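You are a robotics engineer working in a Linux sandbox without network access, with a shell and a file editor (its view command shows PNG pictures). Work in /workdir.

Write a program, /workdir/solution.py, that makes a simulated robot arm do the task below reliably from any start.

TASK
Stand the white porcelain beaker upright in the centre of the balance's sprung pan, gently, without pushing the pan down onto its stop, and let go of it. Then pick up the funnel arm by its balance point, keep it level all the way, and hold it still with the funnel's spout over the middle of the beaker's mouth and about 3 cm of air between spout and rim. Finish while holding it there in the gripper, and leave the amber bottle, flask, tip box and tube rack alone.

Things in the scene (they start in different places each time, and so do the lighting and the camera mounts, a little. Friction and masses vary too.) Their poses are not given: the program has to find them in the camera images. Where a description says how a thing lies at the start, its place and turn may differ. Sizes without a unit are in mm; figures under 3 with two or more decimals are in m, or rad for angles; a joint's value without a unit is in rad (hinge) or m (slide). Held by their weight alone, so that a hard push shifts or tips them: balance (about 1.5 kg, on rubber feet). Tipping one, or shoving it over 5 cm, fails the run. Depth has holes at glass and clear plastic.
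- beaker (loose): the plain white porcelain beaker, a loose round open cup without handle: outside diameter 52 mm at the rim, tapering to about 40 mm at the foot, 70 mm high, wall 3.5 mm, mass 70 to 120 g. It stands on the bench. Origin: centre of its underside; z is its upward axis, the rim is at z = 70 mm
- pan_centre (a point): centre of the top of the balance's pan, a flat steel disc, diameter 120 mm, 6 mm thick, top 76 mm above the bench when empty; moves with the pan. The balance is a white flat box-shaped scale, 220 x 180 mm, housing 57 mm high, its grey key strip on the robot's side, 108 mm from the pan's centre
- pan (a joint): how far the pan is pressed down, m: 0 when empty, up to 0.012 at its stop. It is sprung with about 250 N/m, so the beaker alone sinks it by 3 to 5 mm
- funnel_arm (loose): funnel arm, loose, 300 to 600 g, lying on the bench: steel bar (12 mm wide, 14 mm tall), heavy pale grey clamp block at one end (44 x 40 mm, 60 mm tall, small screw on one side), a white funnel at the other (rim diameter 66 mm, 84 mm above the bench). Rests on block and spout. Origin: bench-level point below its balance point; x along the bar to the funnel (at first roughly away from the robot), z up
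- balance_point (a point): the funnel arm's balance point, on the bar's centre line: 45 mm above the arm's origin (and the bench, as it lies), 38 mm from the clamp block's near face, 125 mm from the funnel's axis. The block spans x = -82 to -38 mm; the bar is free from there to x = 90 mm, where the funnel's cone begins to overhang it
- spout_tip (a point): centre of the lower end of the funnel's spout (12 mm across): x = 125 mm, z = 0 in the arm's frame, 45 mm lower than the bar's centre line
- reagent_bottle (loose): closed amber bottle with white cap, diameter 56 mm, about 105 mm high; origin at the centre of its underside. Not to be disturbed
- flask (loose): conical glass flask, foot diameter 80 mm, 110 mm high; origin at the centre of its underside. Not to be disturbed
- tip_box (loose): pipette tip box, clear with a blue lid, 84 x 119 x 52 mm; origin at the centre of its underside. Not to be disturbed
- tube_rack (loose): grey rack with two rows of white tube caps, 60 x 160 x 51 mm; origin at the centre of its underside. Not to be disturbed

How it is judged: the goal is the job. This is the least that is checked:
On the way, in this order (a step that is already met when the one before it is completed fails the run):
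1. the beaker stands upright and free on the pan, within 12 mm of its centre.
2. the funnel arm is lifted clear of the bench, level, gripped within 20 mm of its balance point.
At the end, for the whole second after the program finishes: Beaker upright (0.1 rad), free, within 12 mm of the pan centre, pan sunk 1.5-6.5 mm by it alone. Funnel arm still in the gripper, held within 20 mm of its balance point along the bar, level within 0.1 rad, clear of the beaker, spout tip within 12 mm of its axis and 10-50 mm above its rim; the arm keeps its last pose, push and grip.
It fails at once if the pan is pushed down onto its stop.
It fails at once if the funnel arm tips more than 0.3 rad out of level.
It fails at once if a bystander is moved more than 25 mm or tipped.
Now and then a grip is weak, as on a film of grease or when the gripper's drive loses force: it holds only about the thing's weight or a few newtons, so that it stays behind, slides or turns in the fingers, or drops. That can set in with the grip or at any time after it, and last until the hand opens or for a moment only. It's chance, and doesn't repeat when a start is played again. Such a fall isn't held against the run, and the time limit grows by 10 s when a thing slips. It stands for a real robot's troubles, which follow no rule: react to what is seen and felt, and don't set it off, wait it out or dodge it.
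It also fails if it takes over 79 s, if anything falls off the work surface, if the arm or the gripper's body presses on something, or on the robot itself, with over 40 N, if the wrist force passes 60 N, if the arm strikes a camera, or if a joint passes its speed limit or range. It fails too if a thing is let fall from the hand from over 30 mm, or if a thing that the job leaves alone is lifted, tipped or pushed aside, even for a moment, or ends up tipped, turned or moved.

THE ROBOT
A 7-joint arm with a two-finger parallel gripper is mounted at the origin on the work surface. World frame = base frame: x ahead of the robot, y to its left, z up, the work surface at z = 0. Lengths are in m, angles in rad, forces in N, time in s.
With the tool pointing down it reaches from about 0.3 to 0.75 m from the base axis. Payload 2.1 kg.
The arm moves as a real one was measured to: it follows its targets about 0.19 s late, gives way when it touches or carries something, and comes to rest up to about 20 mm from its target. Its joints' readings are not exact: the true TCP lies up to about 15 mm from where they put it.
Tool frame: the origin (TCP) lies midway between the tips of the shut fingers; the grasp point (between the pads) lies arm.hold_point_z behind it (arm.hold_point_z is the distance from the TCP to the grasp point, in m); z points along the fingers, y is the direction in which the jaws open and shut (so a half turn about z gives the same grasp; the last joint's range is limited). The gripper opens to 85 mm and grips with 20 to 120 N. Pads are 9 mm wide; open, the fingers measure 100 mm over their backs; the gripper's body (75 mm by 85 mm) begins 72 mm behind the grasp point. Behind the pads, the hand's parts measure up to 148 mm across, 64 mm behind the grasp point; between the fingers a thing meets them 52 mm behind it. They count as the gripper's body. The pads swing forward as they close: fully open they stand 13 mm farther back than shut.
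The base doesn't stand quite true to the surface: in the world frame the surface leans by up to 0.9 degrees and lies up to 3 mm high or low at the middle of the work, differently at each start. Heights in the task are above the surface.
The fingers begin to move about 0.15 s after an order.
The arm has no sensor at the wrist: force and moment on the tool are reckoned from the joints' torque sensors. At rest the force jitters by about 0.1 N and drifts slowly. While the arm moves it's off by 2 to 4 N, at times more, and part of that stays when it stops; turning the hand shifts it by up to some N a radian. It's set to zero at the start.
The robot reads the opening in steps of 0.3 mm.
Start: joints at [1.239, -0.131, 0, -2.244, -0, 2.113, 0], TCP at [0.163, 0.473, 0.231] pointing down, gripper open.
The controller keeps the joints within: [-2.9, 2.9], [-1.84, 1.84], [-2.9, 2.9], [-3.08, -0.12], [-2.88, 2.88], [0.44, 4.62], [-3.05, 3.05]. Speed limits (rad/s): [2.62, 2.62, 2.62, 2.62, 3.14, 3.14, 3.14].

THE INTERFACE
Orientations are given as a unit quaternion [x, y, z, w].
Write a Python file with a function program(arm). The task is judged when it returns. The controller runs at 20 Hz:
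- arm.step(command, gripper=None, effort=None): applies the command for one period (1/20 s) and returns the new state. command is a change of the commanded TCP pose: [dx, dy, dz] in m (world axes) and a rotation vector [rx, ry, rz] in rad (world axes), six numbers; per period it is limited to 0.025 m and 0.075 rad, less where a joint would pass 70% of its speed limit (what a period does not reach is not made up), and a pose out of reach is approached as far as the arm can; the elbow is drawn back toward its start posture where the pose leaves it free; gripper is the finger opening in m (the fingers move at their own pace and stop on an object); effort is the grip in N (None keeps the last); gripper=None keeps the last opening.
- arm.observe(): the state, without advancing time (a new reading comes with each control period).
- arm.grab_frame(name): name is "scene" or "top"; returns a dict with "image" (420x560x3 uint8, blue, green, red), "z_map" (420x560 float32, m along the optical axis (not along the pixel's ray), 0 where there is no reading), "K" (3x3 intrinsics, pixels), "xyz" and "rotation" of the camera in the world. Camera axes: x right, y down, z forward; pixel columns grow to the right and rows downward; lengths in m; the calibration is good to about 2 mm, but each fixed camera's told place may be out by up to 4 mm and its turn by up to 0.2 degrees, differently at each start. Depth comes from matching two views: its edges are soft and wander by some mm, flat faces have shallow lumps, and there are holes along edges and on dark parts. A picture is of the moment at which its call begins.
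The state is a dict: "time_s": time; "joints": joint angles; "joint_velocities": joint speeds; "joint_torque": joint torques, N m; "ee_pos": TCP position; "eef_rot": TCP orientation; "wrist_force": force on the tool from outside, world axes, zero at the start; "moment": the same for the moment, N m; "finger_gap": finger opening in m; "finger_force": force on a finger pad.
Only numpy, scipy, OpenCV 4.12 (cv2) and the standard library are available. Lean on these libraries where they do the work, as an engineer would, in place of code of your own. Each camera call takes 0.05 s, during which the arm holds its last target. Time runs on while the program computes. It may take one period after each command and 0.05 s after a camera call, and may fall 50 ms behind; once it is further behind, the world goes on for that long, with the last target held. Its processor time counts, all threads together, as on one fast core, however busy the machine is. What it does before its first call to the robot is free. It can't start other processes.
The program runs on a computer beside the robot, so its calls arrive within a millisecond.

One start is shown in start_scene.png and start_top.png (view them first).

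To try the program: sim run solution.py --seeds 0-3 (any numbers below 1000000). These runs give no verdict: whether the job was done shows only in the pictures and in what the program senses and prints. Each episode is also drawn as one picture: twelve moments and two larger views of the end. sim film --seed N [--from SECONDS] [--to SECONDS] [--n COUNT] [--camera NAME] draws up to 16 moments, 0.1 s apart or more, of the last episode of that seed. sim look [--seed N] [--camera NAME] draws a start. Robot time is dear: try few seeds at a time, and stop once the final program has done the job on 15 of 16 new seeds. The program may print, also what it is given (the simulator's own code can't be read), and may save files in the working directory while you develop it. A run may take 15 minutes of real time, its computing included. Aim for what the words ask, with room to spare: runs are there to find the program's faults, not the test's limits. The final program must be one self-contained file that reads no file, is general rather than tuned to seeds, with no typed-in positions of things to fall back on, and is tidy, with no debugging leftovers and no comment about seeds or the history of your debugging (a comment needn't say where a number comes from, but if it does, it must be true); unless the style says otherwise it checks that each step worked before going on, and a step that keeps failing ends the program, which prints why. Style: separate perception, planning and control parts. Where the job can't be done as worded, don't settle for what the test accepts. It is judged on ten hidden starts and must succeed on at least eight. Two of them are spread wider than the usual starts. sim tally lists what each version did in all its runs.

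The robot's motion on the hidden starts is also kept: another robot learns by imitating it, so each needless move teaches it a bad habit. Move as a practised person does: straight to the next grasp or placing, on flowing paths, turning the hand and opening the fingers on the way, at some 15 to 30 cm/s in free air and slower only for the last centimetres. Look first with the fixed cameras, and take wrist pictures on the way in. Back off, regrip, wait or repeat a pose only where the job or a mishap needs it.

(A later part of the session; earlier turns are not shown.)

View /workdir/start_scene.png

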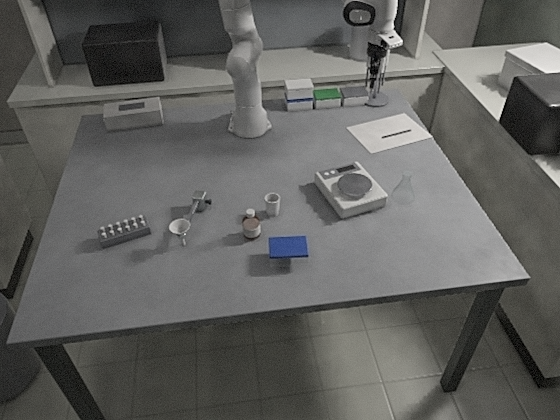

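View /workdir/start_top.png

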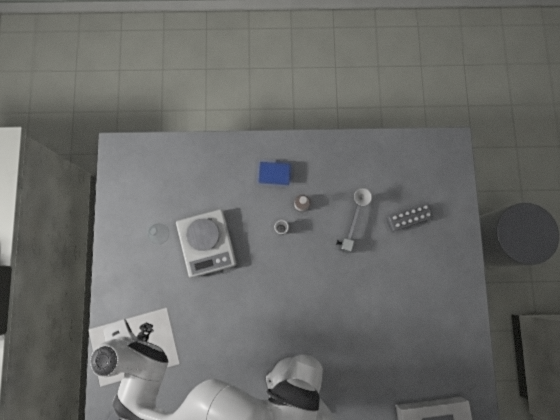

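```bash
cd /workdir; export OMP_NUM_THREADS=1 OPENBLAS_NUM_THREADS=1; cat > ev.py <<'E'
import pickle,glob,sys,numpy as np,solution as S
from solution import *
np.set_printoptions(precision=2,suppress=True,linewidth=190)
def load(fn):
    L=pickle.load(open(fn,'rb'));est=Estimate();est.x=L['x'];P=[]
    for d in L['pics']: p=Picture.__new__(Picture);p.__dict__=d;P.append(p)
    return L,est,P
def loop(est,p,c,r,sel=slice(None)):
    px=est.project(p,c+r*np.c_[np.cos(ANGLES),np.sin(ANGLES),0*ANGLES]);n=(np.roll(px,1,0)-np.roll(px,-1,0))[:,::-1]*[1,-1];n/=np.linalg.norm(n,axis=1,keepdims=True);n*=np.sign(np.sum(n*(px-px.mean(0))));return px[sel],n[sel]
if __name__=='__main__':
  for fn in sorted(glob.glob('runs/*')):
    L,est,P=load(fn);c=est.above(est['pan'],.076);p=P[1];k=(est.project(p,c-.001*UP)-est.project(p,c))[1]
    v=[q.match(*loop(est,q,c,.06),'edge',3)[0][1]/k for q in (P[1],P[L['extra'][0]],P[-1])];print(fn,'sink at release, at end',np.array(v[1:])-v[0])
    if L['steps'][-1][0]['finger_gap']>.003:
      for p in P[-2:]:
        px,n=loop(est,p,est.on_hand(p.state,est['held']),.033);px2,n2=loop(est,p,est.on_hand(p.state,est['held']),.0315)
        print('   ',p.camera,*[(st,*[np.round(x,1).tolist() for x in p.match(a,b,st,8)],'null %.1f'%max(p.match(a+o,b,st,6)[1] for o in([0,10],[0,-10],[10,0],[-10,0]))) for st,a,b in(('bright',px,n),('edge',px,n),('ring',px2,n2))])
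E
python3 ev.py
```

```text
runs/3144311.pkl sink at release, at end [1.81 1.81]
    top ('bright', [0.0, -0.1], 1.600000023841858, 'null 1.1') ('edge', [0.3, 0.2], 2.0, 'null 1.5') ('ring', [0.0, -0.3], 1.5, 'null 0.6')
    scene ('bright', [0.1, 0.1], 2.200000047683716, 'null 0.6') ('edge', [0.1, 0.0], 2.299999952316284, 'null 1.6') ('ring', [0.0, 0.0], 2.0, 'null 0.9')
runs/3212723.pkl sink at release, at end [-0.88  2.65]
runs/3275352.pkl sink at release, at end [2.69 1.79]
    top ('bright', [0.0, 0.2], 0.8999999761581421, 'null 1.1') ('edge', [1.0, 1.3], 1.899999976158142, 'null 1.7') ('ring', [0.2, 0.5], 1.5, 'null 0.9')
    scene ('bright', [-0.1, 0.1], 1.399999976158142, 'null 1.0') ('edge', [-1.4, -0.3], 2.4000000953674316, 'null 1.8') ('ring', [-0.3, 0.0], 1.7999999523162842, 'null 0.9')
runs/3337256.pkl sink at release, at end [3.48 2.61]
    top ('bright', [-0.2, -0.2], 1.0, 'null 0.9') ('edge', [1.4, 0.7], 1.5, 'null 1.7') ('ring', [0.2, 0.7], 0.8999999761581421, 'null 0.6')
    scene ('bright', [-0.1, 0.0], 2.0999999046325684, 'null 0.7') ('edge', [-0.2, -0.1], 2.200000047683716, 'null 1.5') ('ring', [-0.2, 0.0], 2.0999999046325684, 'null 0.5')
```

```bash
cd /workdir; export OMP_NUM_THREADS=1 OPENBLAS_NUM_THREADS=1; cat > ev2.py <<'E'
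from ev import *
rows=[]
for fn in sorted(glob.glob('runs/*')):
    L,est,P=load(fn);c=est.above(est['pan'],.076);p=P[1];k=(est.project(p,c-.001*UP)-est.project(p,c))[1];e=L['extra'][0]
    Q=(P[1],P[e-1],P[e],P[e+4],P[-1]);uv=est.project(p,c).round()
    rows.append(np.hstack([cv2.resize(cv2.getRectSubPix(q.grey,(54,50),(uv[0],uv[1]-8)),None,fx=7,fy=7,interpolation=cv2.INTER_CUBIC) for q in Q]))
    px,n=loop(est,p,c,.06);print(fn)
    for nm,sel in(('far',(n[:,1]<-.3)&(abs(px[:,0]-uv[0])>9)),('near',n[:,1]>.5)):
      for st in('edge','dark'):
        v=[]
        for q in Q:
            ds=np.arange(-2,3.5,.05);sh=np.c_[0*ds,ds];f=lambda o:cv2.remap(q.grey,(sh[:,None]+px[sel]+o*n[sel]).astype('f4'),None,cv2.INTER_CUBIC)
            ct=f(.7)-f(-.7);v.append(ds[np.arcsinh((abs(ct) if st=='edge' else ct)/8).mean(1).argmax()]/k)
        print('  ',nm,st,np.array(v[1:])-v[0])
    print('   rim',[(q.match(*loop(est,q,c+.07*UP,.02425),'ring',7)[0]/k).round(1) for q in Q[1:]])
cv2.imwrite('v.png',np.vstack(rows).clip(0,255).astype('u1'))
E
python3 ev2.py
```

View /workdir/v.png

```text
runs/3144311.pkl
   far edge [0.   2.71 2.71 2.71]
   far dark [0.   2.71 2.71 2.71]
   near edge [0.   4.74 4.74 4.74]
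   near dark [-2.26 22.34 20.54 19.86]
   rim [array([ -1.4, -23.5]), array([-2.3,  0.5]), array([-1.8,  1.4]), array([-1.8,  1.4])]
runs/3212723.pkl
   far edge [0.   2.87 2.65 2.65]
   far dark [0.   2.21 2.65 2.65]
   near edge [0.   3.75 4.41 0.66]
   near dark [-0.22 19.85 19.41 19.41]
   rim [array([  2.2, -12.8]), array([3.5, 2.6]), array([0.9, 2.6]), array([0.9, 2.6])]
runs/3275352.pkl
   far edge [-0.22  2.69  2.69  2.69]
   far dark [-0.22  2.69  2.69  2.69]
   near edge [0.   2.69 4.03 2.69]
   near dark [-0.45  1.12  1.79  1.79]
   rim [array([  7.6, -11.6]), array([-2.2,  3.6]), array([-3.6,  3.1]), array([-3.1,  3.1])]
runs/3337256.pkl
   far edge [-0.43  2.39  3.26  2.83]
   far dark [-0.43  2.39  3.26  2.83]
   near edge [4.35 4.78 9.35 5.43]
   near dark [0.22 5.43 4.57 4.57]
   rim [array([  5.2, -13.5]), array([1.7, 4.3]), array([-0.4,  3.9]), array([0. , 4.3])]
```

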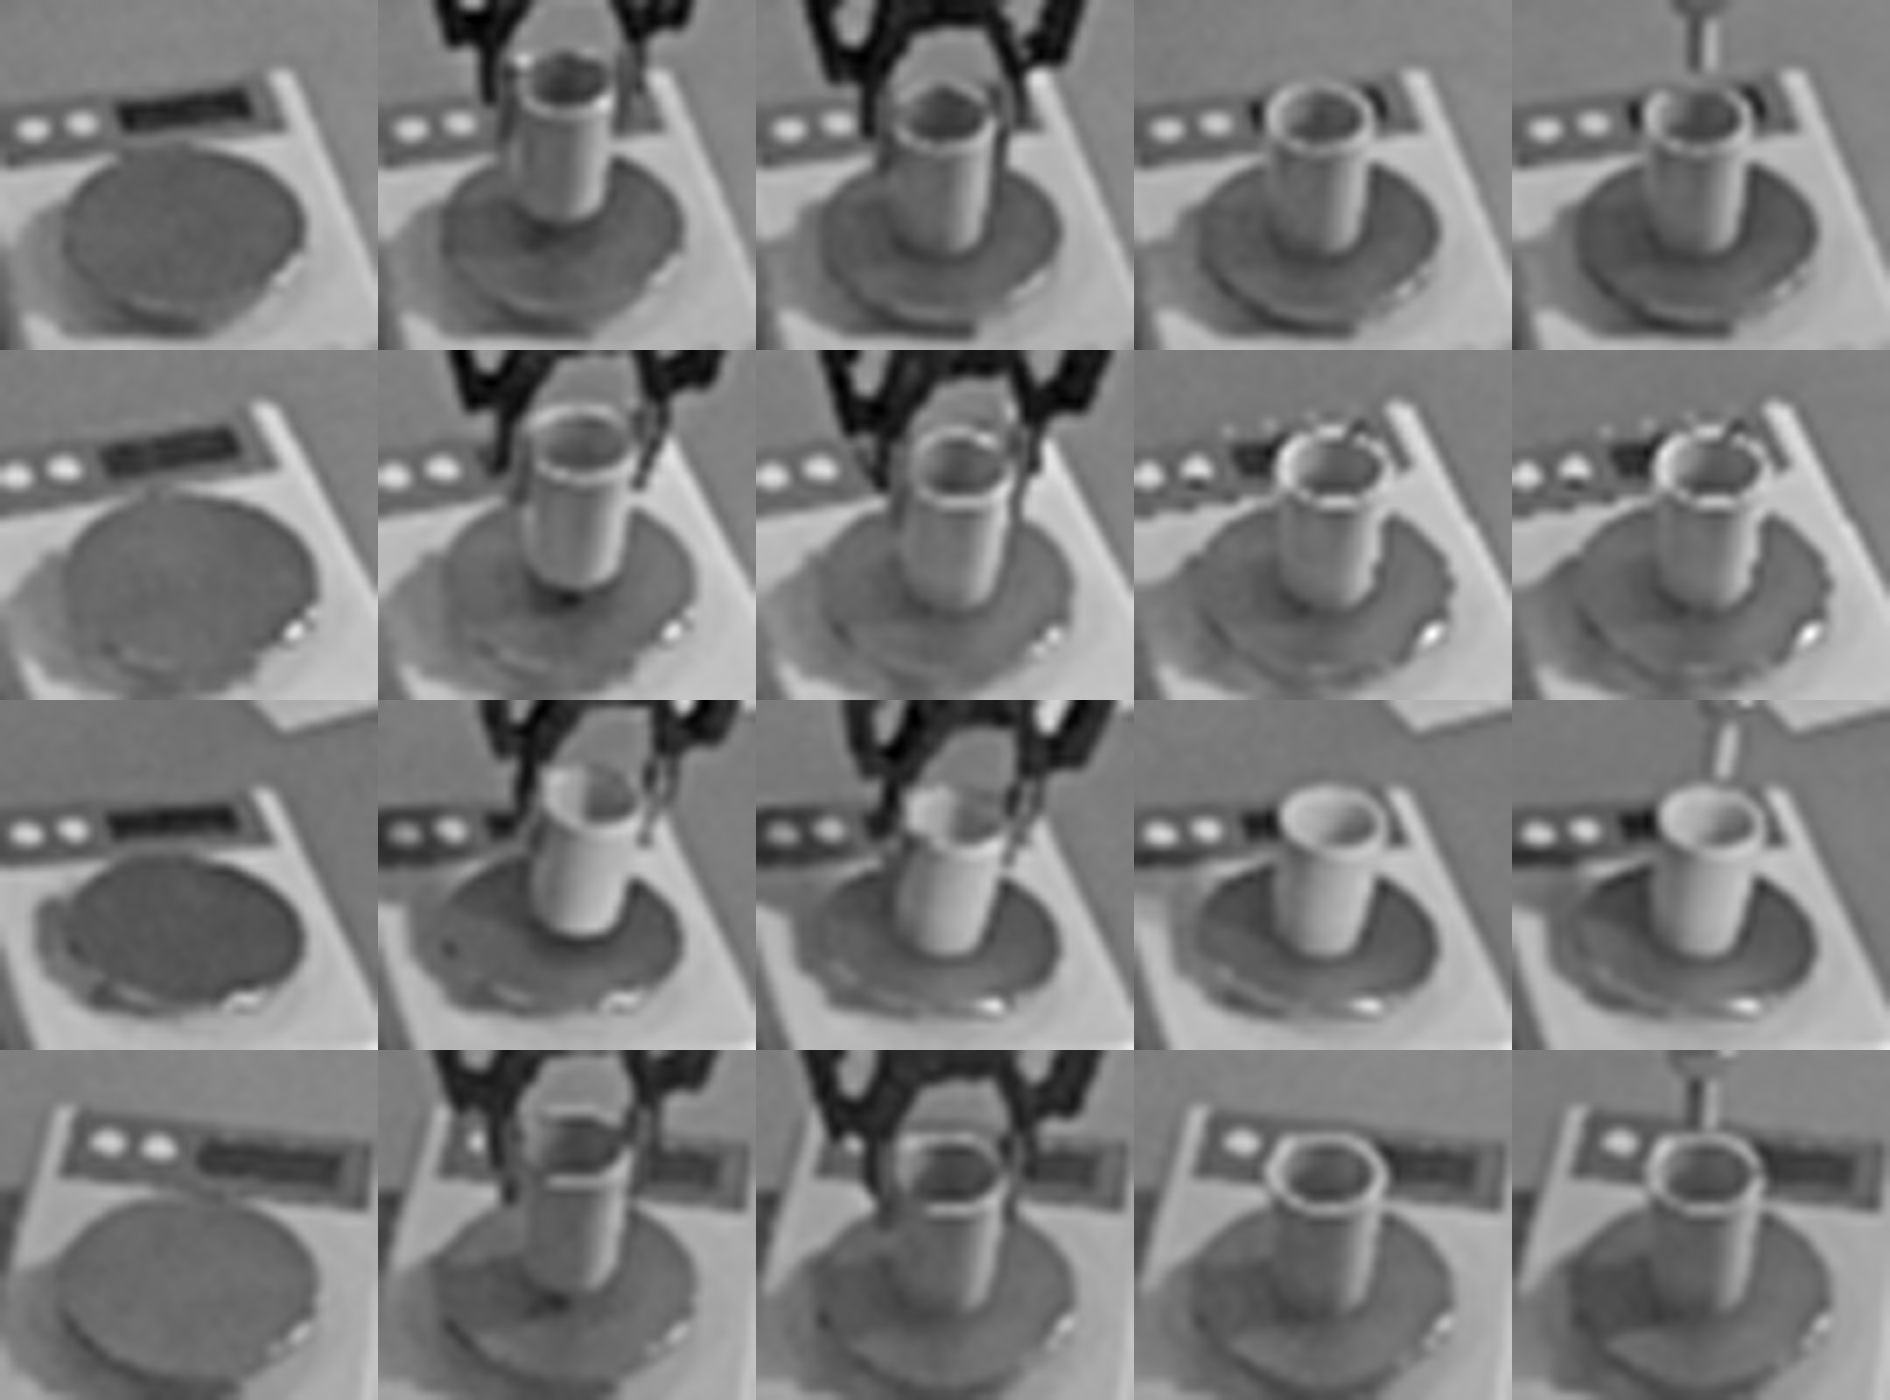

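```bash
cd /workdir; mkdir -p old; mv runs/* old/; cat > solution.py <<'E'
"""Stand a beaker on a balance's sprung pan, then hold a funnel arm level over it.

Perception: coarse places from the top camera's depth, fine ones from outlines in both cameras.
    The robot's own wrist and gripper are sighted too, which calibrates the joints on the way.
Planning: overlapping up, across and down strokes that clear what stands on the bench.
Control: a model of the arm's lag, plus feedback, keeps the calibrated hand on the plan.
"""
import itertools

import cv2
import numpy as np
from scipy.spatial.transform import Rotation

cv2.setNumThreads(1)

# ---------------------------------------------------------------- geometry (m)

UP = np.array([0.0, 0.0, 1.0])
ANGLES = np.linspace(0, 2 * np.pi, 48, endpoint=False)
CIRCLE = np.c_[np.cos(ANGLES), np.sin(ANGLES), 0 * ANGLES]

PAN_HEIGHT, PAN_RADIUS, PAN_SINK = 0.076, 0.060, 0.0035
BEAKER_HEIGHT, BEAKER_RADIUS = 0.070, 0.026
FUNNEL_HEIGHT, FUNNEL_RADIUS, FUNNEL_REACH = 0.084, 0.033, 0.125
BAR_HEIGHT, BAR_WIDTH = 0.045, 0.012
GLASS_HEIGHT = 0.110
SPOUT_AIR = 0.030

# Each link's length, offset and twist (in quarter turns); the last one ends at the TCP.
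LINKS = [(0, 0.333, 0), (0, 0, -1), (0, 0.316, 1), (0.0825, 0, 1),
         (-0.0825, 0.384, -1), (0, 0, 1), (0.088, 0.2984, 1)]
# Edge of the dark cap on top of the wrist, in the tool frame with the last joint at zero.
CAP_EDGE = np.c_[0.0335 * np.cos(ANGLES), 0.0327 * np.sin(ANGLES),
                 -0.371 + 0.008 * np.cos(ANGLES) + 0.002 * np.cos(2 * ANGLES)]


def turn(rotvec):
    return cv2.Rodrigues(np.asarray(rotvec, float))[0]


def rotvec_of(rotation):
    return Rotation.from_matrix(rotation).as_rotvec()


def heading(yaw):
    return np.array([np.cos(yaw), np.sin(yaw)])


def link_frames(joints):
    frames = [np.eye(4)]
    for (a, d, sa), c, s in zip(LINKS, np.cos(joints), np.sin(joints)):
        ca = 1 - abs(sa)
        frames.append(frames[-1] @ np.array([[c, -s, 0, a], [s * ca, c * ca, -sa, -sa * d],
                                             [s * sa, c * sa, ca, ca * d], [0, 0, 0, 1]]))
    return np.array(frames[1:])


def jacobian(joints):
    frames = link_frames(joints)
    axes, origins = frames[:, :3, 2], frames[:, :3, 3]
    return np.c_[np.cross(axes, origins[-1] - origins), axes].T


def gripper_parts(gap):
    """The gripper's dark body and linkage at an opening, as convex point sets in the tool frame."""
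    def link(a, b, radius, half_width):
        return [(x, *(end + rim)) for x in (-half_width, half_width) for end in (a, b)
                for rim in radius * CIRCLE[::6, :2]]

    pivot, drive, lever = np.array([0.0132, -0.1229]), np.array([0.0306, -0.1289]), 0.0575
    swing = np.arccos((gap / 2 - 0.0057) / lever)
    finger = pivot + lever * heading(swing)
    knuckle = drive + 0.0317 * heading(swing - 0.99)
    heel = finger + [0.018, -0.0065]
    side = [link(pivot, finger, 0.005, 0.0185), link(drive, knuckle, 0.006, 0.011),
            link(knuckle, heel, 0.006, 0.0135), link(heel, finger, 0.006, 0.0135),
            link(finger, finger + [-0.003, 0.010], 0.004, 0.007)]
    body = np.vstack([0.0375 * CIRCLE[::3] - 0.206 * UP, 0.0375 * CIRCLE[::3] - 0.161 * UP,
                      list(itertools.product((-0.019, 0.019), (-0.038, 0.038), (-0.161, -0.119)))])
    return [np.array(part) * [1, mirror, 1] for part in side for mirror in (1, -1)] + [body]


# ------------------------------------------------------------------ perception

class Picture:
    """The mean of some frames from one camera, and the robot's state as they were taken."""

    def __init__(self, camera, frames, state):
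        self.camera, self.state = camera, state
        self.K, self.xyz = np.array(frames[0]["K"]), np.array(frames[0]["xyz"])
        self.rotation = Rotation.from_quat(frames[0]["rotation"]).as_matrix()
        self.grey = sum(np.float32(cv2.cvtColor(f["image"], cv2.COLOR_BGR2GRAY))
                        for f in frames) / len(frames)
        readings = sum(np.float32(f["z_map"] > 0) for f in frames)
        self.depth = sum(f["z_map"] for f in frames) / np.maximum(readings, 1)

    def rays(self, mask):
        """Camera-frame rays, of unit depth, through the pixels of a mask."""
        v, u = np.nonzero(mask)
        return np.c_[u, v, np.ones(len(u))] @ np.linalg.inv(self.K).T

    def match(self, pixels, normals, style, reach):
        """Slide an outline up to `reach` pixels; return its best shift and a score of contrast.

        The outline is "dark" inside, an "edge" of either sign, or a thin bright "ring".
        """
        def score(shifts):
            def sample(outward):
                places = np.float32(shifts[:, None] + pixels + outward * normals)
                return cv2.remap(self.grey, places, None, cv2.INTER_CUBIC)

            if style == "ring":
                contrast = sample(0) - (sample(-1.4) + sample(1.4)) / 2
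            else:
                contrast = sample(0.7) - sample(-0.7)
            return np.arcsinh((abs(contrast) if style == "edge" else contrast) / 8).mean(axis=1)

        best, reach = np.zeros(2), np.broadcast_to(reach, 2)
        for spans, step in (reach, 0.7), (np.minimum(reach, 0.6), 0.1):
            ticks = [np.arange(-n, n + 1) * step for n in np.round(spans / step)]
            shifts = best + np.stack(np.meshgrid(*ticks), -1).reshape(-1, 2)
            scores = score(shifts)
            best = shifts[scores.argmax()]
        return best, scores.max()


class Estimate:
    """Kalman filter over the cameras' and joints' errors, the bench, and the things' places.

    Everything is seen and planned in the one frame that this makes consistent.
    """

    CAMERA = [0.0025] * 3 + [0.002] * 3 + [0.002]  # shift, turn, scale of depth
    SPREADS = {"top": CAMERA, "scene": CAMERA, "joints": [0.006] * 7,
               "bench": [0.01, 0.01, 0.006],  # slopes, level
               "pan": [0.02] * 2, "beaker": [0.02] * 2, "funnel": [0.02] * 2,
               "held": [0.002] * 3}  # centre of the held thing's rim, in the tool frame

    def __init__(self):
        ends = np.cumsum([len(spreads) for spreads in self.SPREADS.values()])
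        self.slots = {name: slice(end - len(spreads), end)
                      for (name, spreads), end in zip(self.SPREADS.items(), ends)}
        self.x = np.zeros(ends[-1])
        self.cov = np.diag(np.concatenate(list(self.SPREADS.values())) ** 2)

    def __getitem__(self, name):
        return self.x[self.slots[name]]

    def reset(self, name, value, spread):
        slot = self.slots[name]
        self.x[slot] = value
        self.cov[slot], self.cov[:, slot] = 0, 0
        self.loosen(name, spread)

    def loosen(self, name, spread):
        slot = self.slots[name]
        self.cov[slot, slot] += np.eye(slot.stop - slot.start) * np.square(spread)

    def update(self, predict, measured, noise, gate=4.0):
        """Take in a measurement of predict(), unless it is over `gate` standard deviations out."""
        predicted, slopes = predict(), []
        for i in range(len(self.x)):
            self.x[i] += 1e-5
            slopes.append((predict() - predicted) / 1e-5)
            self.x[i] -= 1e-5
        slopes, error = np.array(slopes).T, measured - predicted
        weight = np.linalg.inv(slopes @ self.cov @ slopes.T + noise ** 2 * np.eye(len(error)))
        if error @ weight @ error > gate ** 2:
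            return False
        gain = self.cov @ slopes.T @ weight
        self.x += gain @ error
        self.cov -= gain @ slopes @ self.cov
        self.cov = (self.cov + self.cov.T) / 2
        return True

    def camera(self, picture):
        error = self[picture.camera]
        return picture.xyz + error[:3], turn(error[3:6]) @ picture.rotation

    def project(self, picture, points):
        xyz, rotation = self.camera(picture)
        seen = (points - xyz) @ rotation @ picture.K.T
        return seen[..., :2] / seen[..., 2:]

    def to_world(self, picture, points):
        xyz, rotation = self.camera(picture)
        return xyz + (1 + self[picture.camera][6]) * points @ rotation.T

    def hand(self, state):
        """The TCP's position and rotation."""
        frame = link_frames(state["joints"] + self["joints"])[-1]
        return frame[:3, 3], frame[:3, :3]

    def on_hand(self, state, points):
        position, rotation = self.hand(state)
        return position + points @ rotation.T

    def height(self, points):
        """Height above the bench."""
        slope, level = self["bench"][:2], self["bench"][2]
        return points[..., 2] - (points[..., :2] - [0.55, 0]) @ slope - level

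    def normal(self):
        normal = np.r_[-self["bench"][:2], 1]
        return normal / np.linalg.norm(normal)

    def above(self, xy, height):
        """The point at a height over a place on the bench."""
        foot = np.r_[xy[:2], 0.0]
        return foot - UP * self.height(foot) + height * self.normal()


# Radius and look of each round top, and the least score that counts as seeing it.
ROUND_TOPS = {"pan": (PAN_RADIUS, "edge", 0.8), "beaker": (BEAKER_RADIUS - 0.0018, "ring", 1.2),
              "funnel": (FUNNEL_RADIUS - 0.0015, "ring", 1.1)}


def outward_normals(pixels):
    normals = (np.roll(pixels, 1, 0) - np.roll(pixels, -1, 0))[:, ::-1] * [1, -1]
    normals /= np.linalg.norm(normals, axis=1, keepdims=True)
    return normals * np.sign(np.sum(normals * (pixels - pixels.mean(axis=0))))


def sight_loop(est, picture, loop, style, least, reach):
    """Find the closed curve loop(), which depends on the estimate, and learn from where it is."""
    pixels = est.project(picture, loop())
    shift, score = picture.match(pixels, outward_normals(pixels), style, reach)
    return score > least and est.update(lambda: est.project(picture, loop()).mean(axis=0),
                                        pixels.mean(axis=0) + shift, 0.35)


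def sight_round(est, picture, name, centre, reach=5):
    """Find the level, round top of a thing, expected at centre()."""
    radius, style, least = ROUND_TOPS[name]
    return sight_loop(est, picture, lambda: centre() + radius * CIRCLE, style, least, reach)


def sight_cap(est, picture):
    """Find the dark cap on the wrist, which both cameras see."""
    edge = CAP_EDGE @ turn(UP * picture.state["joints"][6])
    return sight_loop(est, picture, lambda: est.on_hand(picture.state, edge), "dark", 2.0, 6)


def sight_gripper(est, picture):
    """Find the dark silhouette of the gripper's linkage, which the front camera sees."""
    def on_axis(behind):
        return est.project(picture, est.on_hand(picture.state, -behind * UP))

    zoom = 4
    parts = [est.project(picture, est.on_hand(picture.state, part))
             for part in gripper_parts(picture.state["finger_gap"])]
    corner = np.vstack(parts).min(axis=0) - 3
    size = (np.vstack(parts).max(axis=0) + 3 - corner) * zoom
    mask = np.zeros(size[::-1].astype(int), np.uint8)
    for part in parts:
        cv2.fillConvexPoly(mask, cv2.convexHull(np.int32(np.round((part - corner) * zoom))), 255)
    outline = np.vstack(cv2.findContours(mask, cv2.RETR_LIST, cv2.CHAIN_APPROX_NONE)[0])[::5, 0]
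    soft = cv2.GaussianBlur(np.float32(mask), (0, 0), 2.5)
    u, v = outline.T
    normals = np.c_[soft[v, u - 1] - soft[v, u + 1], soft[v - 1, u] - soft[v + 1, u]]
    normals /= np.linalg.norm(normals, axis=1, keepdims=True) + 1e-6
    pixels = corner + outline / zoom
    below_flange = pixels[:, 1] > on_axis(0.15)[1]
    shift, score = picture.match(pixels[below_flange], normals[below_flange], "dark", 5)
    return score > 1.0 and est.update(lambda: on_axis(0.10), on_axis(0.10) + shift, 0.45)


def in_work_area(points):
    return (abs(points[:, 0] - 0.56) < 0.33) & (abs(points[:, 1]) < 0.6)


def sight_bench(est, picture):
    """Fit the bench's plane in one camera's depth, and learn from it."""
    mask = np.zeros(picture.depth.shape, bool)
    mask[::3, ::3] = picture.depth[::3, ::3] > 0
    seen = picture.rays(mask) * picture.depth[mask][:, None]
    world = est.to_world(picture, seen)
    seen = flat = seen[in_work_area(world) & (abs(world[:, 2]) < 0.035)]
    for tolerance in 0.015, 0.010, 0.008, 0.008:
        plane = np.linalg.lstsq(flat, np.ones(len(flat)), rcond=None)[0]
        flat = seen[abs(seen @ plane - 1) < tolerance * np.linalg.norm(plane)]
    xyz, rotation = est.camera(picture)
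    rays = (np.array([[0.35, -0.4, 0], [0.35, 0.4, 0], [0.8, 0, 0]]) - xyz) @ rotation
    tripod = rays / (rays @ plane)[:, None]
    est.update(lambda: est.height(est.to_world(picture, tripod)), np.zeros(3), 0.0007, np.inf)


class PanGauge:
    """Reads how far the pan has sunk from its far edge, either side of the beaker, in the front view."""

    def __init__(self, est, empty):
        centre = est.above(est["pan"], PAN_HEIGHT)
        middle, pixels = est.project(empty, centre), est.project(empty, centre + PAN_RADIUS * CIRCLE)
        normals = outward_normals(pixels)
        far = (normals[:, 1] < -0.3) & (abs(pixels[:, 0] - middle[0]) > 0.27 * np.ptp(pixels[:, 0]))
        self.pixels, self.normals = pixels[far], normals[far]
        self.pixels += empty.match(self.pixels, self.normals, "edge", (0, 1))[0]
        self.scale = 0.01 / (est.project(empty, centre - 0.01 * UP) - middle)[1]

    def read(self, picture):
        return self.scale * picture.match(self.pixels + [0, 0.7], self.normals, "edge", (0, 1.4))[0][1] \
            + self.scale * 0.7


class HeightMap:
    """Heights over the bench on a regular grid, from the top camera."""

    CELL, ORIGIN, SHAPE = 0.003, np.array([0.17, -0.66]), (260, 440)
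    # (radius, height) through each round thing as depth shows it, and the worst misfit accepted.
    PROFILES = {
        "pan": ([(0, 0.076), (0.056, 0.076), (0.064, 0.057), (0.080, 0.057)], 0.008),
        "beaker": ([(0, 0.005), (0.012, 0.010), (0.022, 0.042), (0.026, 0.038), (0.034, 0.003),
                    (0.040, 0)], 0.016),
        "funnel": ([(0, 0.055), (0.028, 0.078), (0.033, 0.060), (0.039, 0.015), (0.046, 0.005)], 0.024)}

    def __init__(self, est, picture):
        mask = picture.depth > 0
        points = est.to_world(picture, picture.rays(mask) * picture.depth[mask][:, None])
        heights = est.height(points)
        cells = np.round((points[:, :2] - self.ORIGIN) / self.CELL).astype(int)
        keep = (cells >= 0).all(1) & (cells < self.SHAPE).all(1) & (abs(heights) < 0.13)
        cells = np.ravel_multi_index(cells[keep].T, self.SHAPE)
        total, count = (
            cv2.GaussianBlur(np.bincount(cells, w, np.prod(self.SHAPE)).reshape(self.SHAPE), (0, 0), 0.7)
            for w in (heights[keep], np.ones(len(cells))))
        self.grid = np.float32(np.where(count > 0.05, total / np.maximum(count, 0.05), 0))

        raised = self.grid > 0.025
        solid = np.c_[self.ORIGIN + np.argwhere(raised) * self.CELL, self.grid[raised]]
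        holes = cv2.morphologyEx(np.uint8(~mask), cv2.MORPH_OPEN, np.ones((5, 5), np.uint8))
        xyz, rotation = est.camera(picture)
        rays = picture.rays(holes) @ rotation.T
        glass = xyz + rays * (GLASS_HEIGHT / 2 - xyz[2]) / rays[:, 2:]
        glass[:, 2] = GLASS_HEIGHT
        tops = np.vstack([solid, glass[in_work_area(glass)]])
        self.obstacles = tops - np.outer(est.height(tops * [1, 1, 0]), UP)

    def places(self, name):
        """The few likeliest places of a round thing, best first."""
        profile, worst = self.PROFILES[name]
        n = int(profile[-1][0] / self.CELL) + 1
        radii = np.hypot(*np.mgrid[-n:n + 1, -n:n + 1]) * self.CELL
        template = np.float32(np.interp(radii, *zip(*profile)))
        mask = np.float32(radii <= profile[-1][0])
        misfit = cv2.matchTemplate(self.grid, template, cv2.TM_SQDIFF, mask=mask) / mask.sum()
        for _ in range(3):
            least, _, (column, row), _ = cv2.minMaxLoc(misfit)
            if least < worst ** 2:
                yield self.ORIGIN + (np.array([row, column]) + n) * self.CELL
            cv2.circle(misfit, (column, row), n, 1.0, -1)

    def arm_yaw(self, funnel):
        """The heading from clamp block to funnel, found by swinging their shape about the funnel."""
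        x, y = (g.ravel() for g in np.meshgrid(np.arange(-0.092, 0.085, 0.003),
                                               np.arange(-0.030, 0.031, 0.003)))
        block = (abs(x + 0.060) < 0.022) & (abs(y) < 0.020)
        shape = np.where(block, 0.060, np.where((abs(y) < 0.007) & (x > -0.060), 0.048, 0))
        x, yaws = x - FUNNEL_REACH, np.arange(-np.pi, np.pi, 0.01)[:, None]
        places = np.dstack([x * np.cos(yaws) - y * np.sin(yaws), x * np.sin(yaws) + y * np.cos(yaws)])
        cells = np.float32((places + funnel - self.ORIGIN) / self.CELL)[..., ::-1].copy()
        misfit = np.minimum(abs(cv2.remap(self.grid, cells, None, cv2.INTER_LINEAR) - shape), 0.035)
        misfit = misfit @ np.where(shape > 0, 2.0, 1.0) / len(shape)
        return yaws[misfit.argmin(), 0] if misfit.min() < 0.022 else None


# -------------------------------------------------------------------- planning
# A pose is six numbers: the TCP's position, the hand's lean about x and y, and its yaw.
# A stroke is (start time, duration, change of pose); strokes that overlap add up.

SPEED, RAMP = 0.26, 0.7  # cruising speed, and the time taken to reach it
HEADROOM = 0.012
BEAKER_GRIP_HEIGHT, BEAKER_OPENING, BEAKER_EFFORT = 0.038, 0.078, 40
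BAR_OPENING, BAR_EFFORT = 0.036, 110
# What the hand sweeps with each load, as discs: (place along the tool's x, radius with a margin).
FOOTPRINTS = {None: [(0, 0.075)], "beaker": [(0, 0.050)],
              "funnel": [(-0.060, 0.060), (0, 0.050), (0.060, 0.040), (FUNNEL_REACH, 0.055)]}


def pose_rotation(pose):
    return turn([pose[3], pose[4], 0]) @ turn(UP * pose[5]) @ np.diag([1.0, -1.0, -1.0])


def upright_pose(est, position, yaw):
    """A pose with the hand square to the bench."""
    return np.r_[position, np.cross(UP, est.normal())[:2], yaw]


def ease(time, duration):
    """The share of a stroke done at a time: smooth ramps up to a steady speed and down again."""
    ramp = np.minimum(RAMP, duration / 2)

    def run_up(t):
        u = np.clip(t / ramp, 0, 1)
        return ramp * (u ** 3 - u ** 4 / 2) + np.maximum(t - ramp, 0)

    time = np.clip(time, 0, duration)
    return (run_up(time) - run_up(time - duration + ramp)) / (duration - ramp)


def time_to_cover(distance, whole, duration):
    """When a stroke has covered part of its length."""
    times = np.linspace(0, duration, 60)
    return np.interp(distance / max(whole, 1e-6), ease(times, duration), times)


def stroke_time(change):
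    length = max(np.linalg.norm(change[:3]), 0.3 * np.linalg.norm(change[3:]))
    if length > RAMP * SPEED:
        return RAMP + length / SPEED
    return max(0.5, 2 * np.sqrt(length * RAMP / SPEED))


def plan_hop(start, goal, obstacles, footprint, hang):
    """Strokes up, across and down that overlap as far as the obstacles allow.

    The hand and its load cover `footprint`, and reach down to `hang` below the TCP.
    """
    span = max(np.linalg.norm(goal[:2] - start[:2]), 1e-6)
    forward = heading(np.arctan2(*(goal - start)[1::-1]))
    met = []
    for offset, radius in footprint:
        radius += abs(offset * (goal[5] - start[5]))
        places = obstacles[:, :2] - start[:2] - offset * heading(start[5])
        along, aside = places @ forward, places @ [-forward[1], forward[0]]
        chord = np.sqrt(np.maximum(radius ** 2 - aside ** 2, 0))
        rows = np.c_[along - chord, along + chord, obstacles[:, 2] + hang + HEADROOM]
        met.append(rows[(chord > 0) & (rows[:, 0] < span) & (rows[:, 1] > 0)])
    enter, leave, need = np.vstack(met).T

    top = max(start[2], goal[2], need.max(initial=0) + 0.015)
    rise, fall = np.zeros(6), np.zeros(6)
    rise[2], fall[2] = top - start[2], goal[2] - top
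    across = goal - start - rise - fall
    t_rise, t_across, t_fall = 1.1 * stroke_time(rise), stroke_time(across), 1.2 * stroke_time(fall)
    slack = min(0.003, 0.03 * span)
    t_enter = time_to_cover(np.maximum(enter, slack), span, t_across)
    t_leave = time_to_cover(np.minimum(leave, span - slack), span, t_across)
    begin = (time_to_cover(need - start[2], rise[2], t_rise) - t_enter).max(initial=0)
    sink = begin + (t_leave - time_to_cover(top - need, -fall[2], t_fall))[need > goal[2]].max(initial=0)
    return [(0, t_rise, rise), (begin, t_across, across), (sink, t_fall, fall)]


def hand_clearance(obstacles, position, yaw, opening):
    """The least distance from the open hand (fingers, linkage, body) to an obstacle."""
    local = abs((obstacles[:, :2] - position[:2]) @ turn(UP * yaw)[:2, :2])
    boxes = [(0.007, opening / 2 + 0.008, 0), (0.020, opening / 2 + 0.036, 0.045), (0.040, 0.045, 0.090)]
    return min(np.linalg.norm(np.maximum(np.c_[local - [x, y], position[2] + z - obstacles[:, 2]], 0),
                              axis=1).min(initial=1) for x, y, z in boxes)


def choose_beaker_yaw(obstacles, position):
    """Keep the fingers off the neighbours, and otherwise leave the front camera a view between them."""
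    near = obstacles[np.linalg.norm(obstacles[:, :2] - position[:2], axis=1) < 0.13]

    def cost(yaw):
        return abs(yaw) + 150 * max(0, 0.022 - hand_clearance(near, position, yaw, BEAKER_OPENING))

    return min(np.arange(-15, 16) * 0.1, key=cost)


def choose_holding_yaw(beaker, yaw):
    """The heading nearest to `yaw` that puts the funnel over the beaker, in easy reach and in view."""
    def cost(candidate):
        reach = np.linalg.norm(beaker - FUNNEL_REACH * heading(candidate))
        return abs(candidate - yaw) + 50 * max(0, abs(reach - 0.53) - 0.18) + 2 * max(0, abs(candidate) - 0.9)

    return min(yaw + np.arange(-60, 61) * 0.05, key=cost)


def viewing_pose(pose):
    """A pose to the nearer side, from which the arm hides nothing from the cameras."""
    bearing = np.copysign(1.15, pose[1])
    return np.r_[0.48 * heading(bearing), 0.23, 0, 0, bearing / 2]


# --------------------------------------------------------------------- control

class Mishap(Exception):
    """A step went wrong in a way that may be put right."""


class Failure(Exception):
    """The job can't go on."""


class Servo:
    """Makes the calibrated hand follow a sum of strokes, against the arm's lag, friction and sag."""

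    PERIOD = 0.05
    LAG = 0.15  # the hand is due at the reference this long after the reference gets there
    # The arm's response: a delay, and for each joint a lag (s), inertia (s^2) and dead band (rad).
    DELAY = 0.14
    DRAG = np.array([0.075, 0.120, 0.065, 0.130, 0.105, 0.150, 0.085])
    INERTIA = np.array([0.007, 0.008, 0.004, 0.005, 0, 0.002, 0.001])
    DEAD_BAND = np.array([0, 0.004, 0.0025, 0.0015, 0.006, 0.006, 0.0055])
    GAIN, RESET_RATE, DAMPING = 0.7, 4.0, 0.06
    TRIM_LIMIT = np.array([0.035] * 3 + [0.06] * 3)

    def __init__(self, arm, est):
        self.arm, self.est = arm, est
        self.state = self.previous = arm.observe()
        self.position = np.array(self.state["ee_pos"])
        self.rotation = Rotation.from_quat(self.state["eef_rot"]).as_matrix()
        self.origin = np.r_[self.position, 0, 0, np.arctan2(self.rotation[1, 0], self.rotation[0, 0])]
        self.strokes, self.trim, self.slack = [], np.zeros(6), np.zeros(7)
        self.opening = self.effort = None
        self.least_gap = self.least_force = 0.0

    @property
    def now(self):
        return self.state["time_s"]

    @property
    def goal(self):
        return self.reference(np.inf)

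    @property
    def end(self):
        """When the hand is due at its goal."""
        return max((start + duration for start, duration, _ in self.strokes), default=0) + self.LAG

    def reference(self, time):
        if not self.strokes:
            return self.origin
        starts, durations, changes = map(np.array, zip(*self.strokes))
        return self.origin + ease(time - starts, durations) @ changes

    def add(self, strokes):
        """Lay strokes, timed from now, over the motion under way."""
        self.state = self.arm.observe()
        self.strokes += [(self.now + start, duration, change) for start, duration, change in strokes]

    def steer(self, goal, duration=None):
        """Bend the motion under way straight toward a goal."""
        self.add([(0, duration or stroke_time(goal - self.goal), goal - self.goal)])

    def halt(self):
        """Drop the rest of the plan and brake."""
        here, braking = self.reference(self.now), 0.3
        run_out = (here - self.reference(self.now - 0.01)) / 0.01 * braking
        self.origin, self.strokes = here - run_out / 2, [(self.now - braking, 2 * braking, run_out)]

    def error(self, state):
        wanted = self.reference(state["time_s"] - self.LAG)
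        position, rotation = self.est.hand(state)
        return np.r_[wanted[:3] - position, rotvec_of(pose_rotation(wanted) @ rotation.T)]

    def feed_forward(self, time):
        """The reference at a time, and how far the target must lead it."""
        before, here, after = (self.reference(time + dt) for dt in (-0.04, 0, 0.04))
        slopes = jacobian(self.state["joints"])
        inverse = np.linalg.pinv(slopes, 0.02)
        speed, acceleration = inverse @ (after - before) / 0.08, inverse @ (after - 2 * here + before) / 0.04 ** 2
        self.slack = np.clip(self.slack + speed * self.PERIOD / 0.002, -1, 1)
        return here, slopes @ (self.DRAG * speed + self.INERTIA * acceleration + self.DEAD_BAND * self.slack)

    def step(self, adapt=True, periods=1):
        """Send the target for the next period (or more, if a picture follows), and watch the grip."""
        self.state = self.arm.observe()
        error = self.error(self.state)
        rate = (error - self.error(self.previous)) / max(self.now - self.previous["time_s"], self.PERIOD)
        self.previous = self.state
        if adapt:
            self.trim = np.clip(self.trim + self.RESET_RATE * self.PERIOD * error,
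                                -self.TRIM_LIMIT, self.TRIM_LIMIT)
        wanted, lead = self.feed_forward(self.now - self.LAG + self.DELAY + (periods - 1) * self.PERIOD / 2)
        push = lead + self.trim + self.GAIN * error + self.DAMPING * rate
        shift = wanted[:3] + push[:3] - self.position
        twist = rotvec_of(turn(push[3:]) @ pose_rotation(wanted) @ self.rotation.T)
        shift *= 0.0245 / max(np.linalg.norm(shift), 0.0245)
        twist *= 0.074 / max(np.linalg.norm(twist), 0.074)
        self.position, self.rotation = self.position + shift, turn(twist) @ self.rotation
        self.state = self.arm.step(np.r_[shift, twist], gripper=self.opening, effort=self.effort)
        if self.least_gap and self.state["finger_gap"] < self.least_gap:
            raise Mishap("it slid out of the fingers")
        if self.least_force and self.state["finger_force"] < self.least_force:
            raise Mishap("the grip went weak")

    def run_until(self, time):
        while self.now < time - self.PERIOD / 2:
            self.step()

    def settle(self, tolerance):
        """Finish the motion, and go on only as long as the hand is still off its goal."""
        self.run_until(self.end - self.LAG)
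        deadline = self.now + 1.5
        while np.linalg.norm(self.error(self.state)[:3]) > tolerance and self.now < deadline:
            self.step()
        if np.linalg.norm(self.error(self.state)[:3]) > 0.008:
            raise Mishap("the hand didn't get to its goal")

    def grip(self, width, effort):
        """Close on a thing of the given width, and from then on watch that it is firmly held."""
        self.opening, self.effort = 0.0, effort
        gaps = [self.state["finger_gap"]]
        while len(gaps) < 30 and (len(gaps) < 7 or gaps[-2] - gaps[-1] > 0.0005):
            self.step(adapt=False)
            gaps.append(self.state["finger_gap"])
        if not -0.008 < gaps[-1] - width < 0.004:
            raise Mishap(f"the fingers closed to {1000 * gaps[-1]:.0f} mm")
        self.least_gap, self.least_force = gaps[-1] - 0.005, 0.5 * effort

    def release(self, opening):
        self.opening, self.least_gap, self.least_force = opening, 0.0, 0.0
        deadline = self.now + 1.5
        while self.state["finger_gap"] < opening - 0.012 and self.now < deadline:
            self.step(adapt=False)

    def picture(self, camera, frames=1):
        state = self.arm.observe()
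        picture = Picture(camera, [self.arm.grab_frame(camera) for _ in range(frames)], state)
        self.state = self.arm.observe()
        return picture

    def glance(self, camera):
        """A picture taken without breaking the motion."""
        self.step(periods=2)
        return self.picture(camera)


# ------------------------------------------------------------------------ task

class Job:
    ATTEMPTS = 5

    def __init__(self, arm):
        self.est = Estimate()
        self.servo = Servo(arm, self.est)
        self.bar_grip_height = BAR_HEIGHT - arm.hold_point_z
        self.bystanders = self.pan_gauge = self.arm_yaw = None
        self.beaker_base = 0.0  # height of what the beaker stands on
        self.load = self.pick_pose = None  # the thing being gripped, and where it was taken from

    def run(self):
        self.first_look()
        for attempt in range(1, self.ATTEMPTS + 1):
            try:
                if not self.beaker_in_place():
                    self.move_beaker()
                self.hold_funnel()
                return
            except Mishap as mishap:
                print(f"Trouble with the {self.load or 'approach'}: {mishap}.")
                self.recover(look_again=attempt < self.ATTEMPTS)
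        raise Failure(f"{self.ATTEMPTS} attempts went wrong")

    # What is where

    def rim(self, name):
        """The centre of a thing's round top, as it stands."""
        heights = {"pan": PAN_HEIGHT, "funnel": FUNNEL_HEIGHT, "beaker": self.beaker_base + BEAKER_HEIGHT}
        return self.est.above(self.est[name], heights[name])

    def sight(self, name, pictures, reach=5):
        """In how many of the pictures a standing thing is found."""
        return sum(sight_round(self.est, p, name, lambda: self.rim(name), reach) for p in pictures)

    def locate(self, name, heights, top, scene):
        for place in heights.places(name):
            self.est.reset(name, place, 0.008)
            if self.sight(name, [top]):
                self.sight(name, [scene])
                return True
        return False

    def first_look(self):
        top, scene = self.servo.picture("top", 2), self.servo.picture("scene")
        sight_bench(self.est, top)
        sight_bench(self.est, scene)
        heights = HeightMap(self.est, top)
        if not self.locate("pan", heights, top, scene):
            raise Failure("the balance's pan isn't to be seen")
        self.survey(heights, top, scene)
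        self.pan_gauge = PanGauge(self.est, scene)
        sight_cap(self.est, top)

    def survey(self, heights, top, scene):
        """Find the two loose things, and take all else for bystanders."""
        est = self.est
        self.beaker_base = 0.0
        if not self.locate("beaker", heights, top, scene):
            self.beaker_base = PAN_HEIGHT - PAN_SINK
            est.reset("beaker", est["pan"], 0.02)
            if self.sight("beaker", [top, scene], 12) < 2:
                raise Failure("the beaker stands upright neither on the bench nor on the pan")
        if not self.locate("funnel", heights, top, scene):
            raise Failure("the funnel isn't to be seen upright on the bench")
        self.arm_yaw = heights.arm_yaw(est["funnel"])
        if self.arm_yaw is None:
            raise Failure("the funnel arm's bar and block aren't to be seen")
        loose = np.vstack([self.outline("beaker"), self.outline("funnel")])[::4, :2]
        apart = np.linalg.norm(heights.obstacles[:, None, :2] - loose, axis=2).min(axis=1)
        self.bystanders = heights.obstacles[apart > 0.022]

    def outline(self, name):
        """Points along the top of a loose thing."""
        if name == "beaker":
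            return np.vstack([self.rim(name) + radius * CIRCLE for radius in (0.005, BEAKER_RADIUS)])
        along = np.r_[heading(self.arm_yaw), 0]
        bar = self.rim(name) - np.outer(np.linspace(0, 0.2, 48), along) - 0.030 * UP
        block = self.rim(name) - 0.185 * along - 0.024 * UP + 0.025 * CIRCLE
        return np.vstack([self.rim(name) + FUNNEL_RADIUS * CIRCLE, bar, block])

    def obstacles(self, but=None):
        return np.vstack([self.bystanders] + [self.outline(n) for n in ("beaker", "funnel") if n != but])

    def beaker_in_place(self):
        return self.beaker_base > 0 and np.linalg.norm(self.est["beaker"] - self.est["pan"]) < 0.007

    def sight_hand(self):
        """One picture from each camera, to learn where the hand really is."""
        top = self.servo.glance("top")
        sight_cap(self.est, top)
        scene = self.servo.glance("scene")
        sight_cap(self.est, scene)
        sight_gripper(self.est, scene)
        return top, scene

    def sight_load(self, picture):
        """Find the rim of the held thing, looking farther in case it has slid in the fingers."""
        def centre():
            return self.est.on_hand(picture.state, self.est["held"])

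        if sight_round(self.est, picture, self.load, centre, 3):
            return True
        if picture.camera == "top":
            return False
        self.est.loosen("held", [0, 0, 0.008])
        return sight_round(self.est, picture, self.load, centre, (3, 8))

    # Moves

    def hop(self, goal):
        """Set off for a goal; return a function giving the time at which a share of the way is done."""
        est, start = self.est, self.servo.goal
        hang = {None: 0, "beaker": BEAKER_GRIP_HEIGHT, "funnel": self.bar_grip_height}[self.load]
        ground = [start[:3] - hang * UP] if self.load and start[2] < self.pick_pose[2] + 0.005 else []
        obstacles = np.vstack([self.obstacles(but=self.load), est.above(goal, 0), *ground])
        strokes = plan_hop(start, goal, obstacles, FOOTPRINTS[self.load], hang)
        self.servo.add(strokes)
        begin, duration = self.servo.now + strokes[1][0], strokes[1][1]
        return lambda share: begin + share * duration

    def is_over(self, pose):
        """Whether the hand can go straight down to a pose."""
        offset = pose - self.servo.goal
        return np.linalg.norm(offset[:2]) < 0.008 and abs(offset[5]) < 0.15

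    def reach_for(self, grasp, opening):
        """Take the empty hand to the pose grasp(), refining it on the way in; return the last pictures."""
        servo = self.servo
        if self.is_over(grasp()):
            pictures = self.sight_hand()
            servo.steer(grasp(), 1.2 * stroke_time(grasp() - servo.goal))
        else:
            when = self.hop(grasp())
            servo.run_until(when(0.3))
            servo.opening = opening
            for share in 0.6, 0.9:
                servo.run_until(when(share))
                pictures = self.sight_hand()
                servo.steer(grasp())
        return pictures

    def take_hold(self, name, width, effort):
        """Grip a thing, and note where its rim lies in the hand."""
        self.servo.settle(0.003)
        self.load, self.pick_pose = name, self.servo.goal
        self.servo.grip(width, effort)
        position, rotation = self.est.hand(self.servo.state)
        self.est.reset("held", (self.rim(name) - position) @ rotation * [1, 0, 1], [0.0015, 0.001, 0.002])

    def holding_pose(self, rim, yaw):
        """The pose that puts the held thing's rim at a point."""
        pose = upright_pose(self.est, rim, yaw)
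        pose[:3] -= pose_rotation(pose) @ self.est["held"]
        return pose

    def let_go(self):
        self.servo.release(BEAKER_OPENING if self.load == "beaker" else BAR_OPENING)
        self.load = None

    # The two halves of the job

    def move_beaker(self):
        est, servo = self.est, self.servo

        def grip_point():
            return est.above(est["beaker"], self.beaker_base + BEAKER_GRIP_HEIGHT)

        def over_pan(air):
            return self.holding_pose(est.above(est["pan"], PAN_HEIGHT + air + BEAKER_HEIGHT), 0)

        yaw = choose_beaker_yaw(self.obstacles(but="beaker"), grip_point())
        self.reach_for(lambda: upright_pose(est, grip_point(), yaw), BEAKER_OPENING)
        self.take_hold("beaker", 2 * BEAKER_RADIUS, BEAKER_EFFORT)

        hover = 0.012
        when = self.hop(over_pan(hover))
        servo.run_until(when(0.5))
        servo.least_force = 0.0  # from here the pan is the nearest place to set it down
        servo.run_until(when(0.85))
        self.sight_load(self.sight_hand()[1])
        servo.steer(over_pan(hover))
        servo.run_until(servo.end - 0.6)
        self.sight_load(servo.glance("scene"))
        self.lower_onto_pan(over_pan(-PAN_SINK))
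        self.let_go()
        self.beaker_base = PAN_HEIGHT - PAN_SINK
        est.reset("beaker", est["pan"], 0.004)

    def lower_onto_pan(self, pose):
        """Creep down, watching the pan, until it carries about the beaker's weight."""
        servo = self.servo
        servo.steer(pose, 1.1)
        for _ in range(3):
            sunk = 0.0
            while servo.now < servo.end and sunk < PAN_SINK + 0.001:
                servo.step()
                sunk = self.pan_gauge.read(servo.glance("scene"))
            if sunk > 0.001:
                break
            servo.steer(servo.goal - np.r_[0.002 * UP, 0, 0, 0])
        servo.halt()

    def hold_funnel(self):
        est, servo = self.est, self.servo

        def grasp():
            place = est["funnel"] - FUNNEL_REACH * heading(self.arm_yaw)
            return upright_pose(est, est.above(place, self.bar_grip_height), grip_yaw)

        def over_beaker():
            rim = self.rim("beaker") + (SPOUT_AIR + FUNNEL_HEIGHT) * est.normal()
            return self.holding_pose(rim, grip_yaw + choose_holding_yaw(est["pan"], self.arm_yaw) - self.arm_yaw)

        grip_yaw = self.arm_yaw - (np.copysign(np.pi, self.arm_yaw) if abs(self.arm_yaw) > 2 else 0)
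        pictures = self.reach_for(grasp, BAR_OPENING)
        if not (self.sight("beaker", pictures) and self.beaker_in_place()):
            raise Mishap("the beaker isn't standing in the middle of the pan")
        self.take_hold("funnel", BAR_WIDTH, BAR_EFFORT)

        as_gripped = est["held"].copy()
        when = self.hop(over_beaker())
        servo.run_until(when(0.85))
        for check in range(5):
            seen = sum(self.sight_load(picture) for picture in self.sight_hand())
            if np.linalg.norm(est["held"] - as_gripped) > 0.007:
                raise Mishap("it slid or turned in the fingers")
            miss = over_beaker()[:3] - est.hand(servo.state)[0]
            level = np.linalg.norm(servo.error(servo.state)[3:]) < 0.03
            if check and seen and level and np.linalg.norm(miss) < 0.0035:
                return
            servo.steer(over_beaker())
            servo.settle(0.0025)
        if seen:
            raise Mishap("the spout won't come to rest over the beaker")
        print("The funnel couldn't be made out at the end; it is held where the hand's pose puts it.")

    # After a mishap

    def put_back(self):
        """Return a thing that is still in the fingers to where it stood, feeling for the bench."""
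        servo = self.servo
        servo.least_force = 0.0
        try:
            if self.is_over(self.pick_pose):
                servo.steer(self.pick_pose)
            else:
                servo.run_until(self.hop(self.pick_pose)(0.9))
            carrying = servo.state["wrist_force"][2]
            while servo.now < servo.end and servo.state["wrist_force"][2] < carrying + 12:
                servo.step()
        except Mishap:
            print("It fell on the way back.")
        servo.halt()

    def recover(self, look_again):
        """Empty the hand, and find the things again: from here if they have stayed put, else from aside."""
        est, servo, name = self.est, self.servo, self.load
        servo.halt()
        if name:
            if 0 < servo.least_gap < servo.state["finger_gap"]:
                self.put_back()
            self.let_go()
        servo.run_until(servo.end)
        if not look_again:
            return
        if name and self.is_over(self.pick_pose):
            stood = est[name].copy()
            est.loosen(name, 0.003)
            if self.sight(name, [servo.glance("scene")]) and np.linalg.norm(est[name] - stood) < 0.006:
                return
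        self.hop(viewing_pose(servo.goal))
        servo.run_until(servo.end)
        top, scene = servo.picture("top", 2), servo.picture("scene")
        self.survey(HeightMap(est, top), top, scene)


def program(arm):
    try:
        Job(arm).run()
    except Failure as failure:
        print(f"Stopped: {failure}.")
E
cat > hook.py <<'E'

import pickle,sys,time,traceback
np.set_printoptions(precision=1,suppress=True,linewidth=170)
LOG={'steps':[],'pics':[],'match':[],'txt':[],'extra':[],'sink':[]}
_m=Picture.match;_u=Estimate.update;_s=Servo.step;_pi=Picture.__init__;_prog=program;_ji=Job.__init__;_rd=PanGauge.read;_th=Job.take_hold
def m(self,px,n,style,reach):
    sh,f=_m(self,px,n,style,reach)
    if len(px)>40: LOG['match'].append([LOG['pics'].index(self),px,style,sh,f,None])
    return sh,f
def u(self,*a,**k):
    r=_u(self,*a,**k)
    if LOG['match'] and len(a[1])==2: LOG['match'][-1][5]=(r,self.x.copy())
    return r
def st(self,*a,**k):
    try: _s(self,*a,**k)
    finally: LOG['steps'].append((self.state,self.reference(self.now-self.LAG),self.error(self.state),self.trim.copy(),self.est.x.copy(),self.position.copy(),self.rotation.copy()))
def pi(self,*a): _pi(self,*a);LOG['pics'].append(self)
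def ji(self,*a): _ji(self,*a);LOG['job']=self
def rd(self,p): r=_rd(self,p);LOG['sink'].append(r*1e3);return r
def th(self,n,*a):
    g=self.servo.goal;print('%.1f grip'%self.servo.now,n,'yaw %.2f clear %.0f'%(g[5],1e3*hand_clearance(self.obstacles(but=n),g[:3],g[5],self.servo.opening)),g[:2]*1e3,end=' ')
    try: _th(self,n,*a)
    finally: print('gap %.1f'%(self.servo.state['finger_gap']*1e3),self.est['held']*1e3)
Picture.match=m;Estimate.update=u;Servo.step=st;Picture.__init__=pi;Job.__init__=ji;PanGauge.read=rd;Job.take_hold=th
def program(arm):
    try: _prog(arm)
    except Exception: print(traceback.format_exc())
    j=LOG.pop('job');s=arm.observe();T=s['time_s']
    for c in('top','scene'): p=Picture(c,[arm.grab_frame(c) for _ in range(2)],s)
    e=j.est;E=np.array([x[2] for x in LOG['steps']])*1e3
    print('T %.1f'%T,'held',e['held']*1e3,'beaker-pan',(e['beaker']-e['pan'])*1e3,'err rms',E.std(0),'max',abs(E).max(0),'sink',np.array(LOG['sink']),'end %.1f'%(_rd(j.pan_gauge,p)*1e3))
    print('unseen:',' '.join('%.1f%s/%s%d:%.1f,%.1f,f%.1f'%(LOG['pics'][i].state['time_s'],LOG['pics'][i].camera[0],y,len(px),*sh,f) for i,px,y,sh,f,r in LOG['match'] if not(r and r[0])))
    LOG['pics']=[p.__dict__ for p in LOG['pics']];LOG['x']=e.x
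    name='runs/%d.pkl'%abs(LOG['pics'][0]['xyz'][0]*1e7);print(name);pickle.dump(LOG,open(name,'wb'))
E
cat > t3.py <<'E'
import pickle,glob,time
from solution import *
np.set_printoptions(precision=2,suppress=True,linewidth=170)
_m=Picture.match
def m(s,px,n,st,r):
    o=_m(s,px,n,st,r);print(s.camera[0],st,'%.1f'%o[1],end='; ');return o
Picture.match=m
for fn in sorted(glob.glob('data/*')):
    s,fr=pickle.load(open(fn,'rb'))
    class A:
        hold_point_z=.0187
        def observe(self): return s
        def grab_frame(self,n): return fr[n].pop()
    t=time.process_time();j=Job(A());j.first_look();t=time.process_time()-t
    p=j.est.above(j.est['beaker'],.038);y=choose_beaker_yaw(j.obstacles('beaker'),p)
    print('\n',fn,'%.2f'%t,j.arm_yaw.round(2),y,hand_clearance(j.obstacles('beaker'),p,y,.078),len(j.bystanders))
E
OMP_NUM_THREADS=1 python3 t3.py
```

```text
t edge 1.7; s edge 2.2; t ring 2.4; s ring 2.6; t ring 1.5; s ring 2.1; s edge 3.0; t dark 2.3; 
 data/c0.pkl 0.18 0.13 0.0 0.06948843691623799 7268
t edge 1.4; s edge 2.1; t ring 2.4; s ring 2.5; t ring 1.5; s ring 2.1; s edge 2.8; t dark 2.7; 
 data/c10.pkl 0.14 -0.1 0.0 0.06512425642025552 7428
t edge 1.8; s edge 2.1; t ring 2.2; s ring 2.6; t ring 1.6; s ring 2.2; s edge 3.1; t dark 2.7; 
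 data/c2.pkl 0.13 -0.21 0.0 0.06201892117749135 7297
t edge 1.8; s edge 2.1; t ring 2.4; s ring 2.7; t ring 1.8; s ring 2.4; s edge 3.1; t dark 2.7; 
 data/c3.pkl 0.13 0.62 0.0 0.030527595251408076 7311
t edge 1.3; s edge 1.9; t ring 2.1; s ring 2.7; t ring 1.6; s ring 2.3; s edge 1.5; t dark 2.7; 
 data/c4.pkl 0.12 -0.12 0.8 0.02157724127826483 7257
t edge 1.8; s edge 2.4; t ring 2.3; s ring 2.4; t ring 1.4; s ring 2.2; s edge 3.1; t dark 2.7; 
 data/c5.pkl 0.13 0.05 0.0 0.07245230756746134 7378
t edge 1.7; s edge 2.0; t ring 2.3; s ring 2.4; t ring 1.6; s ring 2.0; s edge 2.7; t dark 2.5; 
 data/c6.pkl 0.13 0.69 0.0 0.02430413950580902 7453
t edge 1.4; s edge 2.3; t ring 2.3; s ring 2.4; t ring 1.6; s ring 2.3; s edge 2.7; t dark 2.7; 
 data/c7.pkl 0.13 -0.27 0.0 0.07500439098043199 7464
t edge 1.8; s edge 2.1; t ring 2.1; s ring 2.7; t ring 1.4; s ring 2.1; s edge 3.1; t dark 2.7; 
 data/c8.pkl 0.13 -0.29 0.0 0.04570571916547686 7151
t edge 1.7; s edge 1.9; t ring 2.2; s ring 2.3; t ring 1.4; s ring 1.8; s edge 2.9; t dark 2.8; 
 data/c9.pkl 0.14 0.36 0.0 0.033351145043201316 7226
```

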